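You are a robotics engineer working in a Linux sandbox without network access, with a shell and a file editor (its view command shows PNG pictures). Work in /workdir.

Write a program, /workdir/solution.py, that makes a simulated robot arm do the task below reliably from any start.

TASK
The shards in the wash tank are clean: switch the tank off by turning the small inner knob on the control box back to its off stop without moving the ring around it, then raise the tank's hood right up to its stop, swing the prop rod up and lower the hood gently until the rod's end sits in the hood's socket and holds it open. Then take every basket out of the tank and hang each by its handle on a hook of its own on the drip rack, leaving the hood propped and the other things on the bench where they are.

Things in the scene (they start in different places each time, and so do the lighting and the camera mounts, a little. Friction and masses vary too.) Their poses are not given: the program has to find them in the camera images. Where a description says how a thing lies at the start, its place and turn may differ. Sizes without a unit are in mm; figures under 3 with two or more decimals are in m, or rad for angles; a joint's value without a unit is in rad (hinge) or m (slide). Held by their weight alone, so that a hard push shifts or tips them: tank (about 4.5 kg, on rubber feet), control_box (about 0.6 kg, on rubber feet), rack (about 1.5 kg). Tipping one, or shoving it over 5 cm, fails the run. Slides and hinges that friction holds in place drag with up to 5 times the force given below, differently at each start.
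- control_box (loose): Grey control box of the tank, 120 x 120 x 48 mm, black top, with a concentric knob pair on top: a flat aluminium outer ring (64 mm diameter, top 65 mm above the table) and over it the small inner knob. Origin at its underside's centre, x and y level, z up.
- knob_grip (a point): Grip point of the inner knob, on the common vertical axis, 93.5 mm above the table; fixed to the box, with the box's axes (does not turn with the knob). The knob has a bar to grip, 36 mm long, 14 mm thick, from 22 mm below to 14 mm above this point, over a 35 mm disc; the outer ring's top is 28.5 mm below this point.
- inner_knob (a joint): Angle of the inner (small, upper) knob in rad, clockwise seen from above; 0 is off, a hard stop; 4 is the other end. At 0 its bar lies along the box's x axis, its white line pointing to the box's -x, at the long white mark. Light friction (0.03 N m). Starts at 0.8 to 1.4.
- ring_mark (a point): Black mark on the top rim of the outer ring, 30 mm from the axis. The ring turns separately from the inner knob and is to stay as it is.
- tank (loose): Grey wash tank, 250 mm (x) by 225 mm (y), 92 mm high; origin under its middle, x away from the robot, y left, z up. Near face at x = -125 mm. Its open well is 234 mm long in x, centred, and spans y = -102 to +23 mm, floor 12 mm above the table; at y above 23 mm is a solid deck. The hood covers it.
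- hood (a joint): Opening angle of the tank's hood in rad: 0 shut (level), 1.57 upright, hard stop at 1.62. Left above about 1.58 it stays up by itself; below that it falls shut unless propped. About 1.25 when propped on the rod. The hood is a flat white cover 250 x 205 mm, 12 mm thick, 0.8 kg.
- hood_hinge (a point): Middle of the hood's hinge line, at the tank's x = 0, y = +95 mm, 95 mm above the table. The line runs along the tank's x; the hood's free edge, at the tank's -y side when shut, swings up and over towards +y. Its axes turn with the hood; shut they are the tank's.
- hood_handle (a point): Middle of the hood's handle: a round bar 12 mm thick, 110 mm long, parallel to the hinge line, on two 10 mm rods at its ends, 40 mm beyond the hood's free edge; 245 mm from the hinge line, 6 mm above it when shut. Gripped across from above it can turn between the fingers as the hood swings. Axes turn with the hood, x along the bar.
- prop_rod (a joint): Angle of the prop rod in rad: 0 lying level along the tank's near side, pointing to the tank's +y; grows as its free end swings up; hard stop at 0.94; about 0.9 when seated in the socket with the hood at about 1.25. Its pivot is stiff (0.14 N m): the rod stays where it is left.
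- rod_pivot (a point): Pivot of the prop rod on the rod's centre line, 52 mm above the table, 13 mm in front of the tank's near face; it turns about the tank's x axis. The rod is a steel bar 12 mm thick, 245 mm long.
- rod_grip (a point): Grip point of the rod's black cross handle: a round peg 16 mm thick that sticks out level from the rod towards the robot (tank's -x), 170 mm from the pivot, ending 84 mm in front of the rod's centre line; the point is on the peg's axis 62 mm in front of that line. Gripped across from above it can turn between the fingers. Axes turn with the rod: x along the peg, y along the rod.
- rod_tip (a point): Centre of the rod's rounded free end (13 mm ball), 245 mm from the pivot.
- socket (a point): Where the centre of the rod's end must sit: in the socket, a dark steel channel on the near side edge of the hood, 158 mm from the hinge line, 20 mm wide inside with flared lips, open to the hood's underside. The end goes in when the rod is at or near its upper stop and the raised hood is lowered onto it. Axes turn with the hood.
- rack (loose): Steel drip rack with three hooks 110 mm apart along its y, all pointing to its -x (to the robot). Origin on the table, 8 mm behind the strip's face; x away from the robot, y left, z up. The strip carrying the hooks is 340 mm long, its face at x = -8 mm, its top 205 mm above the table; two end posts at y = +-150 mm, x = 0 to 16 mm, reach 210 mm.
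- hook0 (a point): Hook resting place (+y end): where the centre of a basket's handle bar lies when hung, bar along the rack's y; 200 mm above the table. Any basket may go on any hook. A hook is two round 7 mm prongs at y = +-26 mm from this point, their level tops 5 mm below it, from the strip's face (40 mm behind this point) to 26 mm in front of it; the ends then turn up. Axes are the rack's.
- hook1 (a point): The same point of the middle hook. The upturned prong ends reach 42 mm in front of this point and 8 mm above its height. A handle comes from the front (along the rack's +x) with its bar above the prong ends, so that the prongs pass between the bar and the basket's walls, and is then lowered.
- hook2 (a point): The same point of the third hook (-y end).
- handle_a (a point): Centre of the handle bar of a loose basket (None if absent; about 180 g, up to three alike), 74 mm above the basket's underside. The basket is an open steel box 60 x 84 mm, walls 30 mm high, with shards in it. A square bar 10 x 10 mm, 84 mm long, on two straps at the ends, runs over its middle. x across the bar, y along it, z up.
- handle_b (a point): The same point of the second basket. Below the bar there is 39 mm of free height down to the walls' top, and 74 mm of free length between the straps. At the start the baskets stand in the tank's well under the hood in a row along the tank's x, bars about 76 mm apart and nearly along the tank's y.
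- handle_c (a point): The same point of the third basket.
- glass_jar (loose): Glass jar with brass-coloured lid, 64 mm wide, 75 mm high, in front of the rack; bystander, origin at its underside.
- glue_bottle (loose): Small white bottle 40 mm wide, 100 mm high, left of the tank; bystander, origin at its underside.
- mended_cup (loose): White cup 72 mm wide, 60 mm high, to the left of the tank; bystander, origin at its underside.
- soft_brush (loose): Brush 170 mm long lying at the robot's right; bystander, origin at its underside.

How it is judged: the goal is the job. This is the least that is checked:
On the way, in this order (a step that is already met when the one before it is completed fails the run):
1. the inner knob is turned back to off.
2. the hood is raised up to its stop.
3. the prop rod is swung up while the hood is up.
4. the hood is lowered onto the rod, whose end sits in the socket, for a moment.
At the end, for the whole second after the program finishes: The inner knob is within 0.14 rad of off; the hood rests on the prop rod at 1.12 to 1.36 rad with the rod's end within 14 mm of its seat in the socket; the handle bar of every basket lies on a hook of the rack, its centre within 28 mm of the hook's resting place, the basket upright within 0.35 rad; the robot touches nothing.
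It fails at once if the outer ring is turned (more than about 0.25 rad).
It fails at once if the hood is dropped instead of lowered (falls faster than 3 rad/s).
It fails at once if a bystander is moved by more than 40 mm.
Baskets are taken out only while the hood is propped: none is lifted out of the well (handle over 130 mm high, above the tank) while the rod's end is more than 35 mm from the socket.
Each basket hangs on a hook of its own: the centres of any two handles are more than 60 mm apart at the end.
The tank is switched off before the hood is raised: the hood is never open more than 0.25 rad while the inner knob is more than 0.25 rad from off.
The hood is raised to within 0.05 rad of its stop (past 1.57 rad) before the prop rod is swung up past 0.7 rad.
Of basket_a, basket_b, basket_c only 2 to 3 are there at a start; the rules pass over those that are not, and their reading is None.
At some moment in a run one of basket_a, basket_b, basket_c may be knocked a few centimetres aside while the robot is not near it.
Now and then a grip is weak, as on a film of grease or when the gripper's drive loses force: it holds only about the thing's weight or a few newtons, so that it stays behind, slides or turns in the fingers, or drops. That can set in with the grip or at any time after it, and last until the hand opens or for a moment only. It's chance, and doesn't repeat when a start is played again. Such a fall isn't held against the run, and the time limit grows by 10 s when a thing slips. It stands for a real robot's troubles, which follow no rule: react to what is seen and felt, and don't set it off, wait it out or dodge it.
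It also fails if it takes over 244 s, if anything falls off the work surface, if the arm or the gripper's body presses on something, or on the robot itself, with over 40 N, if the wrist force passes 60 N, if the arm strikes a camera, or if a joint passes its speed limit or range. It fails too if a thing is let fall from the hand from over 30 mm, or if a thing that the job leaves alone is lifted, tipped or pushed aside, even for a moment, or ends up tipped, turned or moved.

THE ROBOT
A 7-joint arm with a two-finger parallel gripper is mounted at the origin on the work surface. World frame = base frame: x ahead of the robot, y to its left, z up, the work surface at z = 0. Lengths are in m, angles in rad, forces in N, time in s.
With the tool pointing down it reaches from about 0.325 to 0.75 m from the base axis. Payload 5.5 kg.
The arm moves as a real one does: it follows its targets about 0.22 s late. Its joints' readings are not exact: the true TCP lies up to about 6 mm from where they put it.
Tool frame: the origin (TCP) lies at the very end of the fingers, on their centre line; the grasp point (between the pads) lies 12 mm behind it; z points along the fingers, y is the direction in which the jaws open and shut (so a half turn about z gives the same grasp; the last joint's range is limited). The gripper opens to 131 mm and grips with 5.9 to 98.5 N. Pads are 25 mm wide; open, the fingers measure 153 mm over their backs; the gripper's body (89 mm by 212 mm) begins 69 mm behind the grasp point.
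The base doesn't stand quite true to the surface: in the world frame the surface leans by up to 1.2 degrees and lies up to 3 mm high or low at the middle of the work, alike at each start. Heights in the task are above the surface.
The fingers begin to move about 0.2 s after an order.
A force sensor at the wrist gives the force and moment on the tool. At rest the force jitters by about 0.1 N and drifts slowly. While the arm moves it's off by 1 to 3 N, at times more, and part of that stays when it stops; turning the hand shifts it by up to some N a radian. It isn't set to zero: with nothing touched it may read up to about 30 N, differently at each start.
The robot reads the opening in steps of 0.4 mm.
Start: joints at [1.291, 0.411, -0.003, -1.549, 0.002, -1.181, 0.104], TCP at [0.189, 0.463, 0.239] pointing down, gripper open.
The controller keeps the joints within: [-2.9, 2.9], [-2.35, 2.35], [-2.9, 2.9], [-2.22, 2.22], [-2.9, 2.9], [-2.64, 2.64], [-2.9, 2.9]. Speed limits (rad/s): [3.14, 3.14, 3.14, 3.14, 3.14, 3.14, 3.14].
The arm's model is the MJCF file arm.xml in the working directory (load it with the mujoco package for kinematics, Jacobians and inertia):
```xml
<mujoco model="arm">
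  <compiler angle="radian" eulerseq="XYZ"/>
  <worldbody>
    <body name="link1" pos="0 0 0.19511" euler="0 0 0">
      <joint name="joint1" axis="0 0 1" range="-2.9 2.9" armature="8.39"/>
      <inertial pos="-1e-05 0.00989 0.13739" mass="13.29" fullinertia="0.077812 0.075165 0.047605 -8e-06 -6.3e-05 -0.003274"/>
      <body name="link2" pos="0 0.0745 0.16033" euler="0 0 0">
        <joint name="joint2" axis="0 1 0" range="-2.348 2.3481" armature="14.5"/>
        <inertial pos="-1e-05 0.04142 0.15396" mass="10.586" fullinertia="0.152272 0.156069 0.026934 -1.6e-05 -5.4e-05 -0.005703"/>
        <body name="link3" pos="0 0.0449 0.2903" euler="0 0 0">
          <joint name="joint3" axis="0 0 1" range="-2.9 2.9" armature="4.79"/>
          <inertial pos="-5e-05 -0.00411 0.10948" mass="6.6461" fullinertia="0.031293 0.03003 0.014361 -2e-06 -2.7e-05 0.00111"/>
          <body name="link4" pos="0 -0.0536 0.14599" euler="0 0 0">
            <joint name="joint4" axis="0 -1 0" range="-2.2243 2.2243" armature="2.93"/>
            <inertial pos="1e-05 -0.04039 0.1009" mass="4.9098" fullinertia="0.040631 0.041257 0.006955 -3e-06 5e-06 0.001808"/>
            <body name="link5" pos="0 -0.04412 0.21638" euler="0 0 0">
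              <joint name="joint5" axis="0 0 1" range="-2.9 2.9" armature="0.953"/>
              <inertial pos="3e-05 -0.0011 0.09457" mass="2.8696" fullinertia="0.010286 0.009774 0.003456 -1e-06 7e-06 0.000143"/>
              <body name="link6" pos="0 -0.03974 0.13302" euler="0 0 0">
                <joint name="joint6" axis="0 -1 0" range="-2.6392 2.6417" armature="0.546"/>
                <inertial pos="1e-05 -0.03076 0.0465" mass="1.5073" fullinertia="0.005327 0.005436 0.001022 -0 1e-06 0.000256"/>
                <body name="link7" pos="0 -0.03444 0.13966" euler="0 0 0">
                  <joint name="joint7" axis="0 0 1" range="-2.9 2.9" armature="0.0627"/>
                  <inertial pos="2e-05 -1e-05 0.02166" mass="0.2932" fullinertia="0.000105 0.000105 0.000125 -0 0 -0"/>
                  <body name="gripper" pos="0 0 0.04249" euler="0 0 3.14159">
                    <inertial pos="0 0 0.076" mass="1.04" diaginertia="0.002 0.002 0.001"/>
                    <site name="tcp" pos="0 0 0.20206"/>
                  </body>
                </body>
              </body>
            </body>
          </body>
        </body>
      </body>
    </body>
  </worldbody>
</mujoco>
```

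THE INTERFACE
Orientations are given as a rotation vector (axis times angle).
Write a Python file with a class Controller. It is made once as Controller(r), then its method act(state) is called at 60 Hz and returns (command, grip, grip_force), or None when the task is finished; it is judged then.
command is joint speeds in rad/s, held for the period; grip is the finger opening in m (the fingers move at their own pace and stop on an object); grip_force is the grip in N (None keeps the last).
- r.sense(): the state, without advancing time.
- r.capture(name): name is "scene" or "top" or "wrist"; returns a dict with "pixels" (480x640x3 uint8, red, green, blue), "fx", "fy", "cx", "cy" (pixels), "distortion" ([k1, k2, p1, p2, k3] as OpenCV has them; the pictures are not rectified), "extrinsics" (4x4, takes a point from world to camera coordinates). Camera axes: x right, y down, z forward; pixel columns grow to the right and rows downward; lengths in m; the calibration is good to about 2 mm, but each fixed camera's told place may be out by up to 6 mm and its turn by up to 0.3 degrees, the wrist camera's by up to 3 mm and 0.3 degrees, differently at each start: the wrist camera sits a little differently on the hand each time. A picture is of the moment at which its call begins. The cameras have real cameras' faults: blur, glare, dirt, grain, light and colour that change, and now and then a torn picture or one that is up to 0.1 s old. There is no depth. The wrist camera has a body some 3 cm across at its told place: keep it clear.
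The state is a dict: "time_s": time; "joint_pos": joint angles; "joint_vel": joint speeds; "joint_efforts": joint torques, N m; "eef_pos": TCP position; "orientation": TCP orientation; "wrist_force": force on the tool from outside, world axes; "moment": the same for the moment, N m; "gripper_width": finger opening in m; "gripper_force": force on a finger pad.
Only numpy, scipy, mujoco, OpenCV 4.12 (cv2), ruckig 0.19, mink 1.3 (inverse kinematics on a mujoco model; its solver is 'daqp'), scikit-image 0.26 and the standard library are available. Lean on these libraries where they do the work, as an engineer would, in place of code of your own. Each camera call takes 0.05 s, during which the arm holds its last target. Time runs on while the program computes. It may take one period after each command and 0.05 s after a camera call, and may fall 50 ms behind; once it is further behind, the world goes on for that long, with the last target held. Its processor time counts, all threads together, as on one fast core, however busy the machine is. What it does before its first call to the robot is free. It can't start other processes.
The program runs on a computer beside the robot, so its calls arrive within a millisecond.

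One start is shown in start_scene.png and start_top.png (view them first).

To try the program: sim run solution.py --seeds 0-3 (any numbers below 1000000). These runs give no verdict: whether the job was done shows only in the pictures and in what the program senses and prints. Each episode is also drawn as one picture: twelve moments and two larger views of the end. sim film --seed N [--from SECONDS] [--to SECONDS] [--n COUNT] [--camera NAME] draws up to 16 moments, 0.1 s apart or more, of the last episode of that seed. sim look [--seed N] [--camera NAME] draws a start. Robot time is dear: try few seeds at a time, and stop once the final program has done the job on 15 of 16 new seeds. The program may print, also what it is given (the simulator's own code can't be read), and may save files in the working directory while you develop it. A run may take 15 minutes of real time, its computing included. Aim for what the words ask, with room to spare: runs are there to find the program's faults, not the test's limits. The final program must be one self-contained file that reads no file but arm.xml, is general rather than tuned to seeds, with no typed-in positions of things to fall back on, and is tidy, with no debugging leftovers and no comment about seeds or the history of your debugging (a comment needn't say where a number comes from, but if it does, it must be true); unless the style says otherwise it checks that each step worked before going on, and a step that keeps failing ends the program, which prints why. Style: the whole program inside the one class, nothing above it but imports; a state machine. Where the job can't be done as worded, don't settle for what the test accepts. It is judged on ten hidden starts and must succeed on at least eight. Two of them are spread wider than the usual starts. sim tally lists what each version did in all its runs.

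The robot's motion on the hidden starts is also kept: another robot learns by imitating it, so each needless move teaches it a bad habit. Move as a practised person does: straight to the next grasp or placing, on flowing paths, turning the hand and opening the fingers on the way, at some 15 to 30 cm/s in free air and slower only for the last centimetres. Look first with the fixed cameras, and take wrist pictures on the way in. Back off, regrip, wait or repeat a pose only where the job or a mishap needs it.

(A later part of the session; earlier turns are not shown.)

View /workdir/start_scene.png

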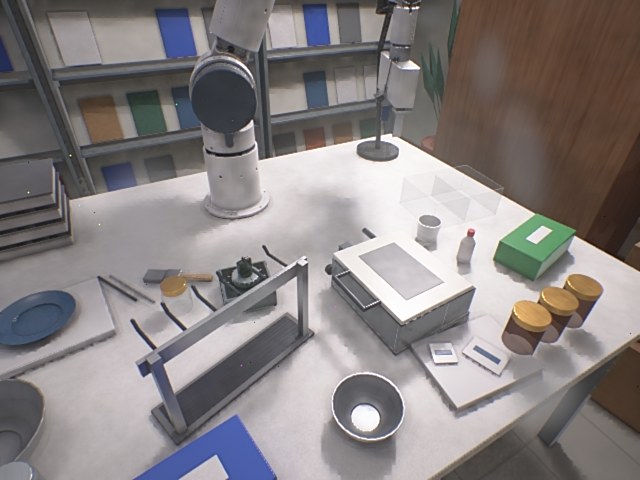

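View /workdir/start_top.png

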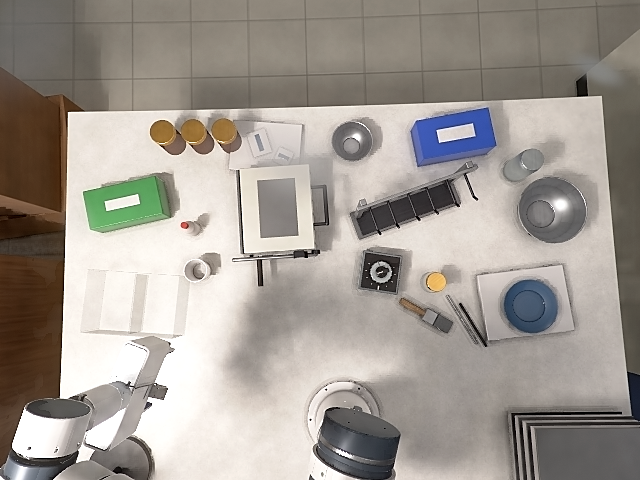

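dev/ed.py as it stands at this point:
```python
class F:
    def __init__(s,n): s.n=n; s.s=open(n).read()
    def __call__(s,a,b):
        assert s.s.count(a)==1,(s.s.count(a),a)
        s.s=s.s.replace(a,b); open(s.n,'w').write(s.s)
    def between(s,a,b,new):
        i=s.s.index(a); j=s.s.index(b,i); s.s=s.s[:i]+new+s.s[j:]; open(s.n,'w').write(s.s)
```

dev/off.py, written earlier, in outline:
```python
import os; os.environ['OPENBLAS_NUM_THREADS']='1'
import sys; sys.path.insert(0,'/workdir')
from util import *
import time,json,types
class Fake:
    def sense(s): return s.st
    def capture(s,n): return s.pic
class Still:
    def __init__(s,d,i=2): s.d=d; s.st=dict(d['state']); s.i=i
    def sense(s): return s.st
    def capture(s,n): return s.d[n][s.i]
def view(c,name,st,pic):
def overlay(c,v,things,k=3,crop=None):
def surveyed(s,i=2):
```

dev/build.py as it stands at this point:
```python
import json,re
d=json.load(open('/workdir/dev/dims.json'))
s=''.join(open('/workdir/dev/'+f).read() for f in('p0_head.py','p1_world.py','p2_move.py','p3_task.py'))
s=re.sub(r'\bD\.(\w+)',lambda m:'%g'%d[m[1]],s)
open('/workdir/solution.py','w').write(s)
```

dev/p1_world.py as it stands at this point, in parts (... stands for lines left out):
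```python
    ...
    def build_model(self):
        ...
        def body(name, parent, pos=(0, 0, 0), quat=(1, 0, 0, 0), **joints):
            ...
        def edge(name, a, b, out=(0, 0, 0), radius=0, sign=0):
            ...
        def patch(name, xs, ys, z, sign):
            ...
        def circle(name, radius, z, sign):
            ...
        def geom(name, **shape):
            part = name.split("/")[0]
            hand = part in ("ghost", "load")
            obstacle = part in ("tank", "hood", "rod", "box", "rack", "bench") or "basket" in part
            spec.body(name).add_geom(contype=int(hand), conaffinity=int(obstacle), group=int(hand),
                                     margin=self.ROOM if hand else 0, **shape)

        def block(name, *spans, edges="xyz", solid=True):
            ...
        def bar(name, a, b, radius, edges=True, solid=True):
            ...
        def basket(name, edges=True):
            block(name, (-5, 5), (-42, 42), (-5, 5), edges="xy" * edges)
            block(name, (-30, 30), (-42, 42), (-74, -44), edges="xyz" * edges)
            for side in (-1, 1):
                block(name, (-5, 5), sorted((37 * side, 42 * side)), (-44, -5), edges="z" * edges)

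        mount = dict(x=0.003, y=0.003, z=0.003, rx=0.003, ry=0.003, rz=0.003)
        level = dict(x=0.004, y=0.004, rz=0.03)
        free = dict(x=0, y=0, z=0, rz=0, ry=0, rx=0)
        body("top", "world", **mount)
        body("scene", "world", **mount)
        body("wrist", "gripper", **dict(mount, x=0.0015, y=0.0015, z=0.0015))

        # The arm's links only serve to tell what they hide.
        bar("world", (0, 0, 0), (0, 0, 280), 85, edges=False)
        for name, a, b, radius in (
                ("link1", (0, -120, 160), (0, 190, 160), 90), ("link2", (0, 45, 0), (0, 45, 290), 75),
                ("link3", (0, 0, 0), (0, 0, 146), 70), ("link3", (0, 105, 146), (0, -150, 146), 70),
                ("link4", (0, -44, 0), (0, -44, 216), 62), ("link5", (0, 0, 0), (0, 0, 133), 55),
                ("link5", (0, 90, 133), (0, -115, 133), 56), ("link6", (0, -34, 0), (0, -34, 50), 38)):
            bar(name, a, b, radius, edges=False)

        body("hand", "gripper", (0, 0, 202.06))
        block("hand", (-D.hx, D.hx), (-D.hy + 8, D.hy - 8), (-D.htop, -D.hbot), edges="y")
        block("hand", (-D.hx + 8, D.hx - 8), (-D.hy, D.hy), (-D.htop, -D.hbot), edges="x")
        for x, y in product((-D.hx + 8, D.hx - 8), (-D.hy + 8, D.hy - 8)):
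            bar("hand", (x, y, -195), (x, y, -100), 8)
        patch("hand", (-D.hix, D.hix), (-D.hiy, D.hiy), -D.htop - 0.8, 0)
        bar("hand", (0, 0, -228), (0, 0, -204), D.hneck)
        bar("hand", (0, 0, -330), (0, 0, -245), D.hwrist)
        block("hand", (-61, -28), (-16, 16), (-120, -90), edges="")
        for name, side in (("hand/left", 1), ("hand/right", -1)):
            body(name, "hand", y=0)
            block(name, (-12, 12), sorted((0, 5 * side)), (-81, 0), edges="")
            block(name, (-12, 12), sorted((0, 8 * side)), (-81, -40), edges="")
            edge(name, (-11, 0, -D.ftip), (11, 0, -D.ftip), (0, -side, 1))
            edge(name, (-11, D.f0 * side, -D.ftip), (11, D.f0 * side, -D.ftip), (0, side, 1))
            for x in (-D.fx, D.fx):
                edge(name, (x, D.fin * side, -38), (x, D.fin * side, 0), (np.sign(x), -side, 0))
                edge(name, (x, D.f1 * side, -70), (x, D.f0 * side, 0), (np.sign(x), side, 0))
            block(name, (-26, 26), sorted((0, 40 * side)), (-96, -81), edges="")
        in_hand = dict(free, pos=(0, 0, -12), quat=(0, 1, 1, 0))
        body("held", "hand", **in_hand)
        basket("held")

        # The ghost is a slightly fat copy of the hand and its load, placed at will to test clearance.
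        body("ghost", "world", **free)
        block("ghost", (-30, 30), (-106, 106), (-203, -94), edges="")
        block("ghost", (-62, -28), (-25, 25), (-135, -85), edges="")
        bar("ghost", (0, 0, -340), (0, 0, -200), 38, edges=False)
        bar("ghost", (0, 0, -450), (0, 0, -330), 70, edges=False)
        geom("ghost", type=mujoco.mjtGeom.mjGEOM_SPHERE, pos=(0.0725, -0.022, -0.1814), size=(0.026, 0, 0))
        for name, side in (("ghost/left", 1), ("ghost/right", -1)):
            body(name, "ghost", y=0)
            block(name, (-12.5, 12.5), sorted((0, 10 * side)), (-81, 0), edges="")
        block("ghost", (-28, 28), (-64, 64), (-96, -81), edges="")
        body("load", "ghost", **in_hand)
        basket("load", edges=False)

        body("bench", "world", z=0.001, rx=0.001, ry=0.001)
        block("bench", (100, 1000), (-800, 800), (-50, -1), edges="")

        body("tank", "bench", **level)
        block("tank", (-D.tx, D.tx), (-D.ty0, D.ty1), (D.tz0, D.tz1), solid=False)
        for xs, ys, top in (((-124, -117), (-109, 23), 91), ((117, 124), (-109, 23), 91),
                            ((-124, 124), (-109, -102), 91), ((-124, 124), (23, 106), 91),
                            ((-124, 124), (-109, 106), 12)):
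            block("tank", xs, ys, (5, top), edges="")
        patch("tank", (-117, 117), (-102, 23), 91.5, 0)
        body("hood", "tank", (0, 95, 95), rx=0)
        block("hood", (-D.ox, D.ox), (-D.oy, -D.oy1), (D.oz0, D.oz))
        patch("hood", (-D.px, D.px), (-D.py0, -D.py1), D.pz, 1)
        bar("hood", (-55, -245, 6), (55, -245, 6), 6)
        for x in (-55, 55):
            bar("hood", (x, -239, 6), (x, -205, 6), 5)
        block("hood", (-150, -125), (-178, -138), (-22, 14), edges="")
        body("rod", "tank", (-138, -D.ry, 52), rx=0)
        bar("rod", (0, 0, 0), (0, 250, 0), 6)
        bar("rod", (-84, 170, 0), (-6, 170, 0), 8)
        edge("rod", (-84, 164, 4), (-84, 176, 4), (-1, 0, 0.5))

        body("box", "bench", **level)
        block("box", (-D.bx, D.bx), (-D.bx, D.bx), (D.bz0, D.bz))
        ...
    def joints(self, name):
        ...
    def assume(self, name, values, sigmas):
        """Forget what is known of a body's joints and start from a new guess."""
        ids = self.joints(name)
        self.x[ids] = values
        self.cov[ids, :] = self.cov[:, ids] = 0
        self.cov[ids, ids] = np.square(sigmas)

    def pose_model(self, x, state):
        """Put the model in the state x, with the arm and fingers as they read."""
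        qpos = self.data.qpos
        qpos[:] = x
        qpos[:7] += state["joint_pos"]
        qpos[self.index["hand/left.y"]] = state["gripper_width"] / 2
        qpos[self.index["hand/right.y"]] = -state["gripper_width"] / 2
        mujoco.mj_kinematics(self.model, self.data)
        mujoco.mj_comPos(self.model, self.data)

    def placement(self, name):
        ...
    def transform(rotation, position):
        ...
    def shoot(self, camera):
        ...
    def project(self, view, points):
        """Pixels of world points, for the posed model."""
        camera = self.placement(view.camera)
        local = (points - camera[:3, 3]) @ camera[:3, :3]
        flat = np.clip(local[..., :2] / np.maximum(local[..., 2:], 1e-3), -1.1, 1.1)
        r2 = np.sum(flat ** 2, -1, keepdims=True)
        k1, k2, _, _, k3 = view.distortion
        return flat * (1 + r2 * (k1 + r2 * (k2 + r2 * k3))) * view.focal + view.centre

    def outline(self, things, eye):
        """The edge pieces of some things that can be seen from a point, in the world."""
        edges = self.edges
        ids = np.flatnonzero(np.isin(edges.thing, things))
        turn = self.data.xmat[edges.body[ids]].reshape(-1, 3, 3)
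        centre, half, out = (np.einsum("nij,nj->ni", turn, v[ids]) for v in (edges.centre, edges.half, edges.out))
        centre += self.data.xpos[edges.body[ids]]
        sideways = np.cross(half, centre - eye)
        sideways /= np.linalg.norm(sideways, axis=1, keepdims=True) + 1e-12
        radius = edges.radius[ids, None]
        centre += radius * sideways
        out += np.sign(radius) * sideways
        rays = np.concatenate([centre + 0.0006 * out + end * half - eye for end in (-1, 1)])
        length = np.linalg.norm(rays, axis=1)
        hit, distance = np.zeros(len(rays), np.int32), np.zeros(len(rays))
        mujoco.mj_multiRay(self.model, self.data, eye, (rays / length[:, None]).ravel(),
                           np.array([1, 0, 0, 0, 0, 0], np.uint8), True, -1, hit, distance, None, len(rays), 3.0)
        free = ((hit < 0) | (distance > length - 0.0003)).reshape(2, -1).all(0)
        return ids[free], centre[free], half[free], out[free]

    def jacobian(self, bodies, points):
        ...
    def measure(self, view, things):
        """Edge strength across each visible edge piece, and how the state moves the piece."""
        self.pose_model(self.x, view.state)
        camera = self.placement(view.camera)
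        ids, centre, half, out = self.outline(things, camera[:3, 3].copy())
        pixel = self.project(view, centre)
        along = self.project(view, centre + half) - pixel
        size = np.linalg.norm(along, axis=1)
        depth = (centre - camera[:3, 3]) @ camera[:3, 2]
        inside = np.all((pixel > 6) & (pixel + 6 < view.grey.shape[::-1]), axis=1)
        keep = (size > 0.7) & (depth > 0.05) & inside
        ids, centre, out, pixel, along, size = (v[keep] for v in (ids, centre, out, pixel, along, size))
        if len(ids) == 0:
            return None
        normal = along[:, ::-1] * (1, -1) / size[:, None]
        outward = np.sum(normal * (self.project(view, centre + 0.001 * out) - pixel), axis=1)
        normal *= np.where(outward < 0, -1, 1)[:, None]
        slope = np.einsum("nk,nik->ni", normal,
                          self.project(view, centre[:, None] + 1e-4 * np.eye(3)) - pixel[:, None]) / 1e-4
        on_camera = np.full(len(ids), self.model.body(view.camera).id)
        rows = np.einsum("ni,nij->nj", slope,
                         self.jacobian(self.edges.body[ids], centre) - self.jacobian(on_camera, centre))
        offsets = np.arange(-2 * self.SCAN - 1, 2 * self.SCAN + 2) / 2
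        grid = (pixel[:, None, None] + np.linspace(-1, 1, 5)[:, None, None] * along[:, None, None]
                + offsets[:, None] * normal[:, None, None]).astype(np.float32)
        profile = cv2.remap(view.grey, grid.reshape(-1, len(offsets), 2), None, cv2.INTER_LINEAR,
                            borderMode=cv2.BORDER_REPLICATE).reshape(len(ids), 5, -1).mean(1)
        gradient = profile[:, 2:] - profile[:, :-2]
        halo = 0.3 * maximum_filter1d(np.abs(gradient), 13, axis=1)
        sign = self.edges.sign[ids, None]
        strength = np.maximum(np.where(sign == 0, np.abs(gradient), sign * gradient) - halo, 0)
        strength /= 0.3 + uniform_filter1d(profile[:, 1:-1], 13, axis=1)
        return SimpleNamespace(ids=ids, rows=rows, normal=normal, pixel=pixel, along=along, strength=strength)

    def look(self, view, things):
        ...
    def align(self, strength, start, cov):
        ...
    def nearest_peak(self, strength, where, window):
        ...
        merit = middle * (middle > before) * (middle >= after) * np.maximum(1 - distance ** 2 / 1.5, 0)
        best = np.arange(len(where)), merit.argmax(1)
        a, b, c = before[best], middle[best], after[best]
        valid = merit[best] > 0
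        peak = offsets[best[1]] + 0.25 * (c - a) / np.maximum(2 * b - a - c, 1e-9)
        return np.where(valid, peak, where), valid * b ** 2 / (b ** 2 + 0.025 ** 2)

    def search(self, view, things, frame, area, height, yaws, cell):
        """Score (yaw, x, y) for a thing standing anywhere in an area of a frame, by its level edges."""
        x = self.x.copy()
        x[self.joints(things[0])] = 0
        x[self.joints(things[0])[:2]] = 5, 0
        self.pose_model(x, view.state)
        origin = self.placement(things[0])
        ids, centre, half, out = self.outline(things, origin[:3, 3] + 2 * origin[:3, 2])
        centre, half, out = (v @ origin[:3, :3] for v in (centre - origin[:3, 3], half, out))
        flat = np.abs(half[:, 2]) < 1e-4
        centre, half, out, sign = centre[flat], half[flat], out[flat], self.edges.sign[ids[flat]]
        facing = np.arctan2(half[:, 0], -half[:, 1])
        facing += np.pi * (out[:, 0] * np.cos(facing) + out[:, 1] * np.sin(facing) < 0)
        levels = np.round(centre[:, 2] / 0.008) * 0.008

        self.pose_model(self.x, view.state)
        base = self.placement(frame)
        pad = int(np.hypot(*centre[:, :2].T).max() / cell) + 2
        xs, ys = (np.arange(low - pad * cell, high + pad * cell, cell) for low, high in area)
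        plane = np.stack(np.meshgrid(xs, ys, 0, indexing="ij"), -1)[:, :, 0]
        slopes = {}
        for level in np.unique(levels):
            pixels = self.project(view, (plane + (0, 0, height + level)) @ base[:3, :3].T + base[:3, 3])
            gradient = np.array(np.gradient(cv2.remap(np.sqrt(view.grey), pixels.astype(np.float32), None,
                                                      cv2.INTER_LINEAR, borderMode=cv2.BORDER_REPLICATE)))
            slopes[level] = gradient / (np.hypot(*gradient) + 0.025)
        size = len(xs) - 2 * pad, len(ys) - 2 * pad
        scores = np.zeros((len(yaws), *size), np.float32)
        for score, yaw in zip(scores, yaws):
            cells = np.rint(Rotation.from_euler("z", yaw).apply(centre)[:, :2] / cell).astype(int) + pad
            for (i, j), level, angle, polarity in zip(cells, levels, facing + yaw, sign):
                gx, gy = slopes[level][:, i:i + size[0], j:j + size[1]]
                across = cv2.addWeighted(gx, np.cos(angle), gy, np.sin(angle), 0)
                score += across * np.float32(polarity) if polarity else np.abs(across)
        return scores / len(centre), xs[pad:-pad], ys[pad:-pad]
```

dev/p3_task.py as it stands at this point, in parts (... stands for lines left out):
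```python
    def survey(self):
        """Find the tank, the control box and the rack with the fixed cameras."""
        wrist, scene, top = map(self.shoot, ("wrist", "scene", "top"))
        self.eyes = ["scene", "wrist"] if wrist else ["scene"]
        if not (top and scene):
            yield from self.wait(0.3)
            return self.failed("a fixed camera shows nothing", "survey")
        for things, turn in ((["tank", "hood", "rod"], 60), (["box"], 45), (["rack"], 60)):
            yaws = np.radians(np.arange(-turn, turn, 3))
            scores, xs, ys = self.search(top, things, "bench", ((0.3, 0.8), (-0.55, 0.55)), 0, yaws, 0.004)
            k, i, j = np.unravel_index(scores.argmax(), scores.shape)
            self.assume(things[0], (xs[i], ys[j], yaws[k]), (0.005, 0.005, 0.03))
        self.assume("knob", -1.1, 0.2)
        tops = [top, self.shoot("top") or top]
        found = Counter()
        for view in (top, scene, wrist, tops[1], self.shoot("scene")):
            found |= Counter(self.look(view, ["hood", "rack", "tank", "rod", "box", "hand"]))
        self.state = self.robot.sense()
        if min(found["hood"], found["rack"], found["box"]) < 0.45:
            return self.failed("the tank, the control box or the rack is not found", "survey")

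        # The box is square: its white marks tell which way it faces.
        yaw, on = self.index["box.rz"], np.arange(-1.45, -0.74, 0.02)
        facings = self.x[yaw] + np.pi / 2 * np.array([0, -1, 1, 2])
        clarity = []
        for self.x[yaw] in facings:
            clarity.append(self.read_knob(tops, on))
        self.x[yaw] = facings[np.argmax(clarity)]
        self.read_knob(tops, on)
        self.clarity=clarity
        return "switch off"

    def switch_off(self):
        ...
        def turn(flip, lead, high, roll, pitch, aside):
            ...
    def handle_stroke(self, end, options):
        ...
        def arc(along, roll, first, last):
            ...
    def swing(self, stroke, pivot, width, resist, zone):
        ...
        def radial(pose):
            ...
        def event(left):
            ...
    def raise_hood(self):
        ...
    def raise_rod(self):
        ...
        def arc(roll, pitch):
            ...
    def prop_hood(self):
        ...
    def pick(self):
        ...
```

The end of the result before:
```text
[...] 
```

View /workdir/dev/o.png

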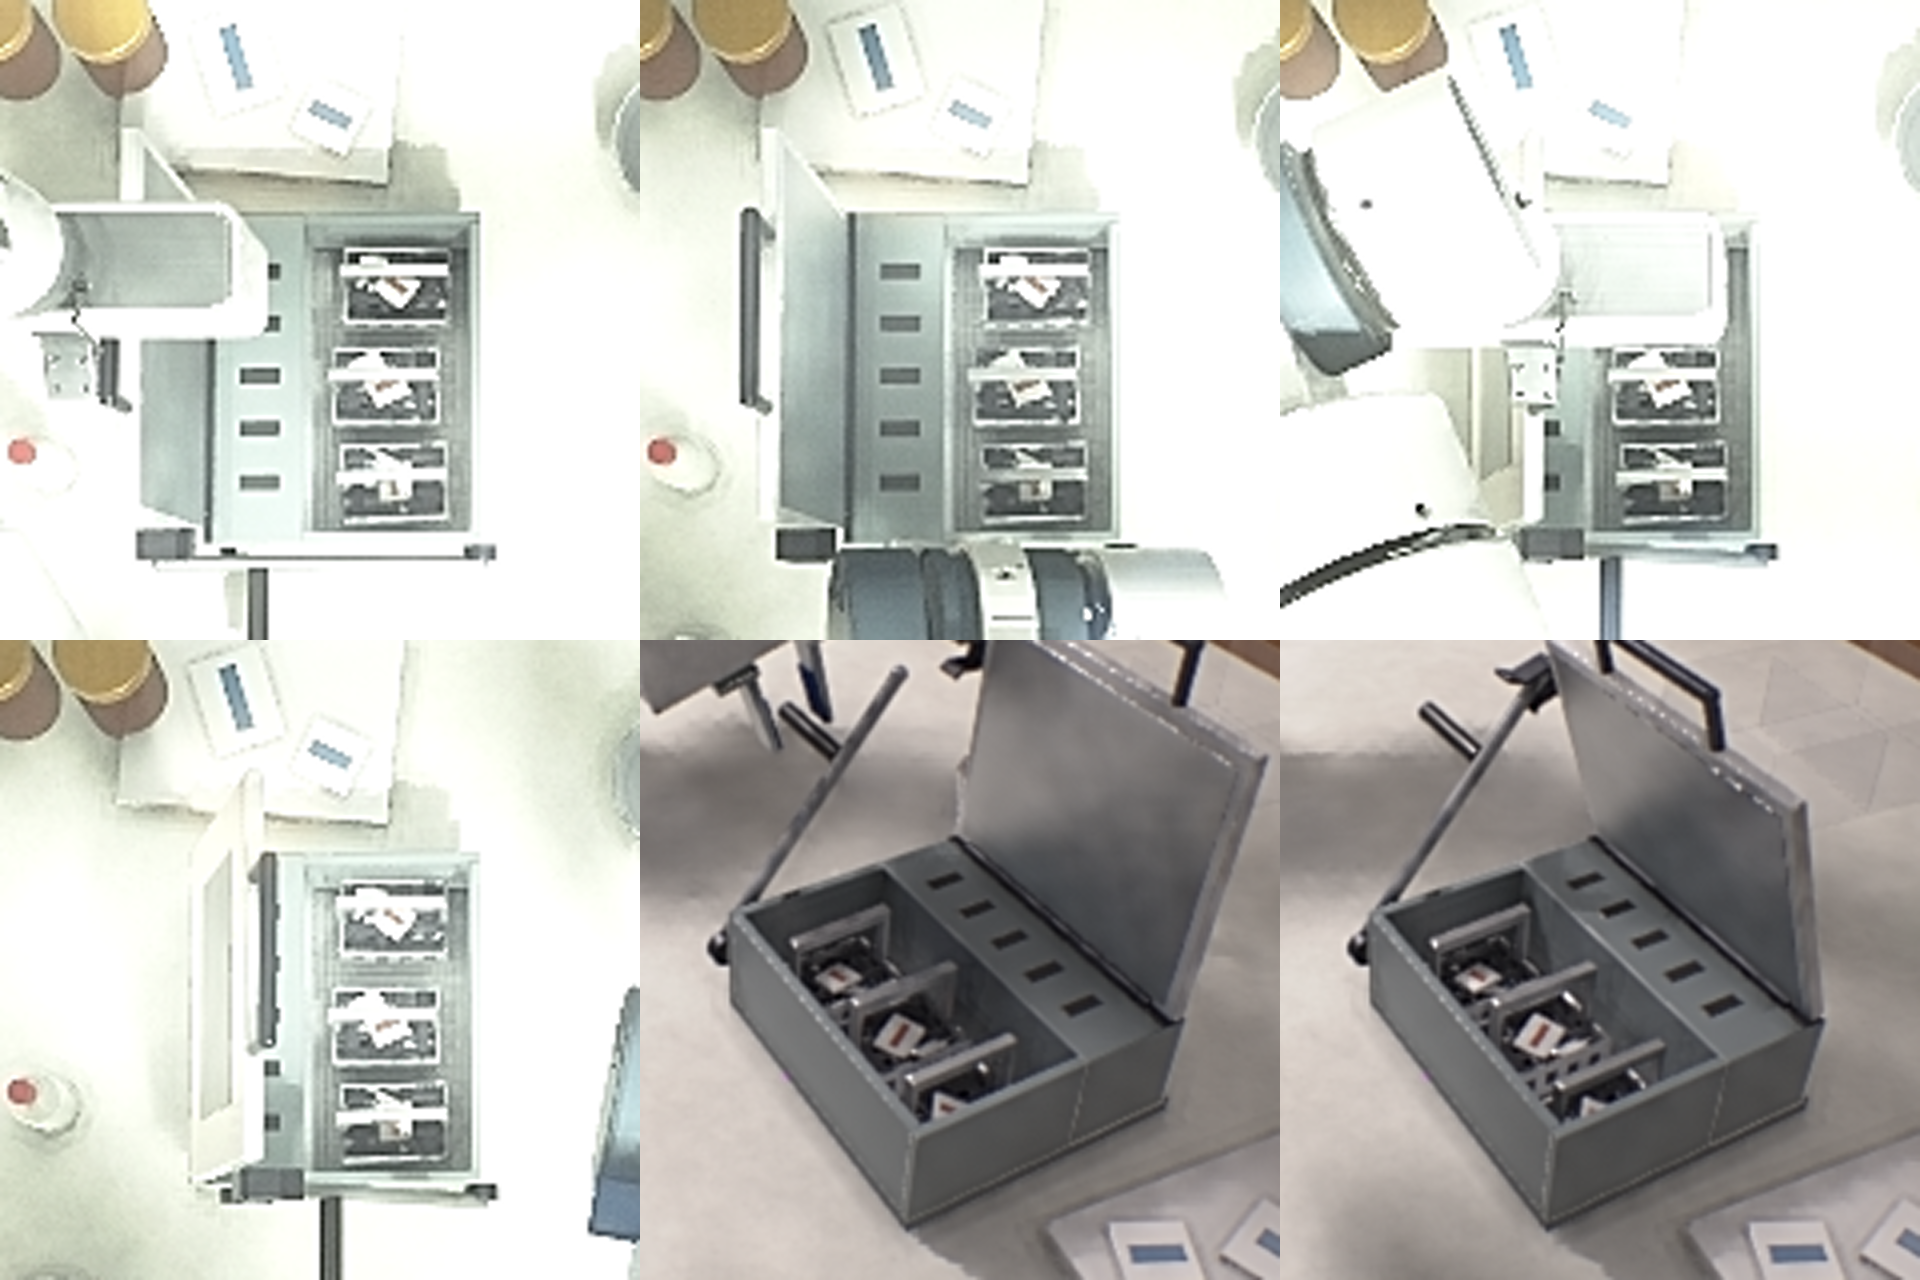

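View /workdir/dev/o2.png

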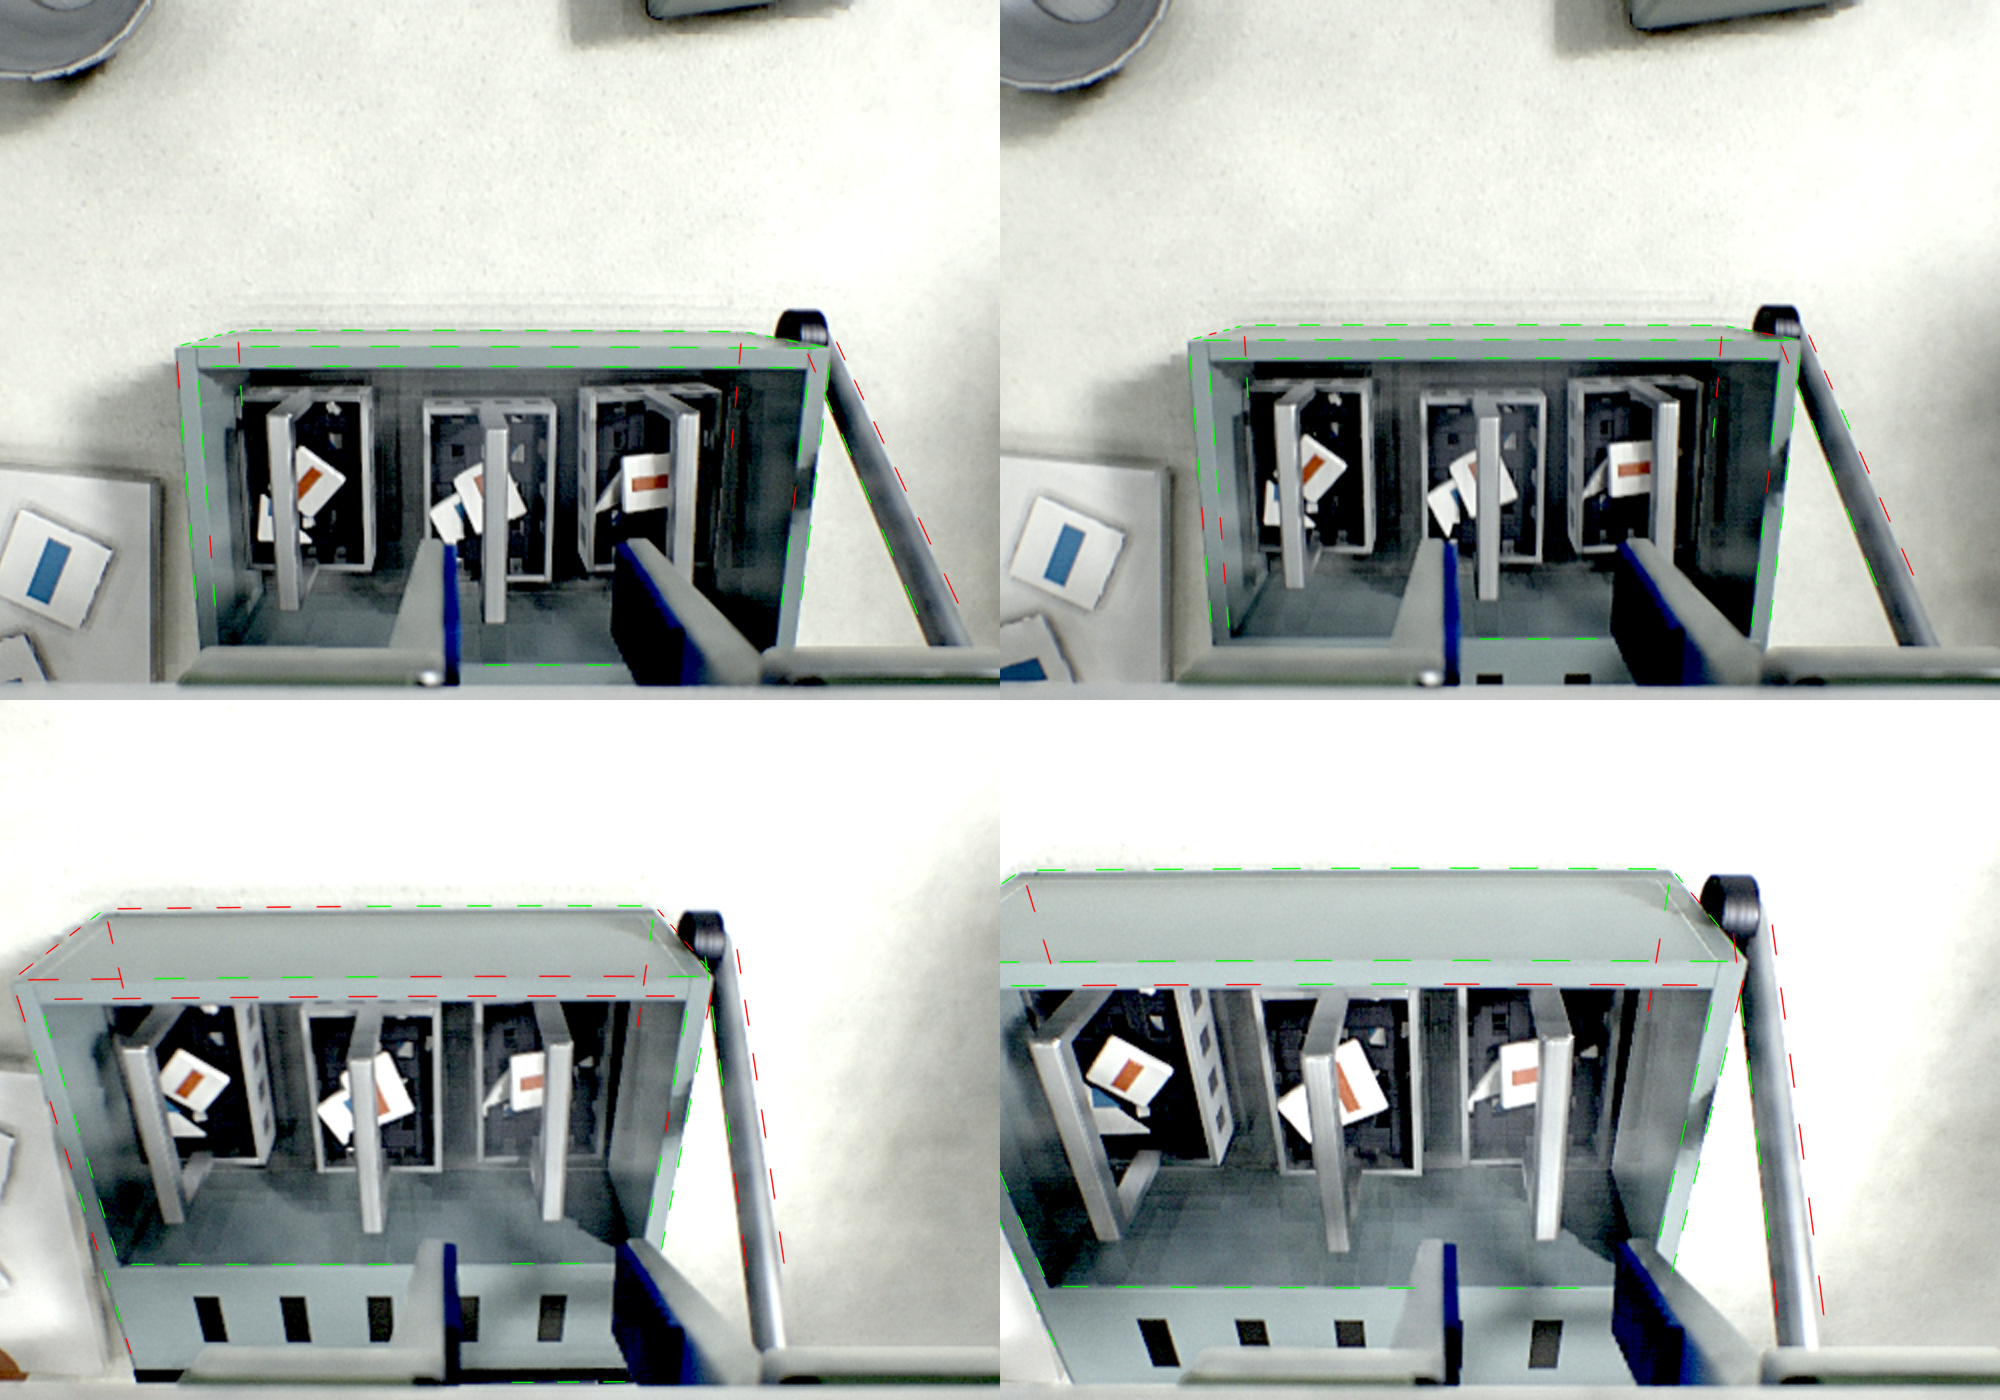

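```bash
cd /workdir/dev; python - <<'E'
from ed import F
import json
d=json.load(open('dims.json')); d.update(slx=42,slw=6,sly0=45,sly1=75,kix=27,kiy=39,kx=30,ky=42,kz=44,rodx=138,stw=5,sty=37); json.dump(d,open('dims.json','w'))
w=F('p1_world.py')
w('''            block(name, (-30, 30), (-42, 42), (-74, -44), edges="xyz" * edges)
            for side in (-1, 1):
                block(name, (-5, 5), sorted((37 * side, 42 * side)), (-44, -5), edges="z" * edges)
''','''            block(name, (-D.kx, D.kx), (-D.ky, D.ky), (-74, -D.kz), edges="xyz" * edges)
            for side in (-1, 1):
                block(name, (-D.stw, D.stw), sorted((D.sty * side, 42 * side)), (-44, -5), edges="z" * edges)
            if edges:
                patch(name, (-D.kix, D.kix), (-D.kiy, D.kiy), -D.kz + 0.3, 1)
''')
w('block("tank", xs, ys, (5, top), edges="")','block("tank", xs, ys, (-2, top), edges="")')
w('''        body("hood", "tank"''','''        for x in np.arange(-2, 3) * D.slx:
            patch("tank", (x - D.slw, x + D.slw), (D.sly0, D.sly1), 92.3, 1)
        body("hood", "tank"''')
w('(-138, -D.ry, 52)','(-D.rodx, -D.ry, 52)')
w('''            spec.body(name).add_geom(contype=int(hand), conaffinity=int(obstacle), group=int(hand),
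                                     margin=self.ROOM if hand else 0, **shape)
''','''            spec.body(name).add_geom(contype=int(ghost), conaffinity=int(thing), margin=self.ROOM * ghost,
                                     group=0 if thing else 2 if ghost else 1, **shape)
''')
w('hand = part in ("ghost", "load")\n            obstacle = part','ghost = part in ("ghost", "load")\n            thing = part')
w('''    def outline(self, things, eye):
        """The edge pieces of some things that can be seen from a point, in the world."""''','''    def in_sight(self, eye, points, arm=True):
        """Which points are hidden from the eye neither by the things nor, if asked, by the arm."""
        rays = points - eye
        length = np.linalg.norm(rays, axis=1)
        hit, distance = np.zeros(len(rays), np.int32), np.zeros(len(rays))
        mujoco.mj_multiRay(self.model, self.data, eye.copy(), (rays / length[:, None]).ravel(),
                           np.array([1, arm, 0, 0, 0, 0], np.uint8), True, -1, hit, distance, None, len(rays), 3.0)
        return (hit < 0) | (distance > length - 0.0003)

    def outline(self, things, eye, arm=True):
        """The edge pieces of some things that can be seen from a point, in the world."""''')
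w.between('        rays = np.concatenate([centre','        return ids[free]','''        ends = np.concatenate([centre + 0.0006 * out + end * half for end in (-1, 1)])
        free = self.in_sight(eye, ends, arm).reshape(2, -1).all(0)
''')
w('camera[:3, 3].copy())','camera[:3, 3])')
w.between('    def search(','        flat = np.abs','''    def search(self, view, things, frame, area, height, yaws, cell):
        """Score (yaw, x, y) for a thing standing anywhere in an area of a frame, by its level edges."""
        self.pose_model(self.x, view.state)
        base = self.placement(frame)
        x, joints = self.x.copy(), self.joints(things[0])
        x[[self.index[f"{name}.z"] for name in self.BASKETS]] = self.PARKED
        x[joints] = self.standing(frame, *np.mean(area, axis=1), height, np.mean(yaws))[[0, 1, 3] if len(joints) == 3 else ...]
        self.pose_model(x, view.state)
        origin = self.placement(things[0])
        ids, centre, half, out = self.outline(things, self.placement(view.camera)[:3, 3], arm=False)
        centre, half, out = (v @ origin[:3, :3] for v in (centre - origin[:3, 3], half, out))
''')
w('''        self.pose_model(self.x, view.state)
        base = self.placement(frame)
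        pad =''','''        pad =''')
w('''    def pose_model(''','''    def standing(self, frame, x, y, z, yaw):
        """Joint values of a basket that stands upright at a place in a frame."""
        origin = np.zeros(3) if frame == "bench" else self.x[self.joints(frame)]
        return np.r_[Rotation.from_euler("z", origin[2]).apply((x, y, z)) + (*origin[:2], 0), origin[2] + yaw, 0, 0]

    def pose_model(''')
w('''"bench", ((0.3''' if False else '''        levels = np.round(centre[:, 2] / 0.008) * 0.008
''','''        levels = np.round(centre[:, 2] / 0.004) * 0.004
''')
w('''            gradient = np.array(np.gradient(cv2.remap(np.sqrt(view.grey), pixels.astype(np.float32), None,
                                                      cv2.INTER_LINEAR, borderMode=cv2.BORDER_REPLICATE)))
            slopes[level] = gradient / (np.hypot(*gradient) + 0.025)
''','''            gradient = np.array(np.gradient(cv2.remap(shades, pixels.astype(np.float32), None,
                                                      cv2.INTER_LINEAR, borderMode=cv2.BORDER_REPLICATE)))
            slopes[level] = gradient / (np.hypot(*gradient) + 6 * cell)
''')
w('        slopes = {}\n','        shades, slopes = np.sqrt(view.grey), {}\n')
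E
cat > t6.py <<'E'
from off import *
A,P=readrun(11); c=Controller(Fake()); x0=c.x.copy()
yaws=np.arange(-.3,.31,.06); ims=[]
for i in [19,20,27,28,35,36,42,46,50,53,59,60]:
    p=P[i]; c.x=p[4].copy(); v=view(c,p[1],p[2],p[3]); t=time.time()
    S,xs,ys=c.search(v,['basket0'],'tank',((-.095,.095),(-.066,-.013)),.086,yaws,.002); t=time.time()-t
    ims.append(cv2.resize(np.clip(S.max(0).T*400,0,255).astype(np.uint8),(570,160),interpolation=0)); out=[]
    for k in range(4):
        a,m,n=np.unravel_index(S.argmax(),S.shape); out.append(np.round([S.max(),xs[m],ys[n],yaws[a]],3)); S[:,np.abs(xs-xs[m])<(.052 if k<2 else .008)]=0
    print(i,p[1],'%.3f'%t,*out)
save('dev/o.png',tile(ims,3))
E
python t6.py
```

View /workdir/dev/o.png

```text
Traceback (most recent call last):
  File "/workdir/dev/t6.py", line 6, in <module>
    S,xs,ys=c.search(v,['basket0'],'tank',((-.095,.095),(-.066,-.013)),.086,yaws,.002); t=time.time()-t
            ~~~~~~~~^^^^^^^^^^^^^^^^^^^^^^^^^^^^^^^^^^^^^^^^^^^^^^^^^^^^^^^^^^^^^^^^^^
  File "<string>", line 482, in search
ValueError: zero-size array to reduction operation maximum which has no identity
```

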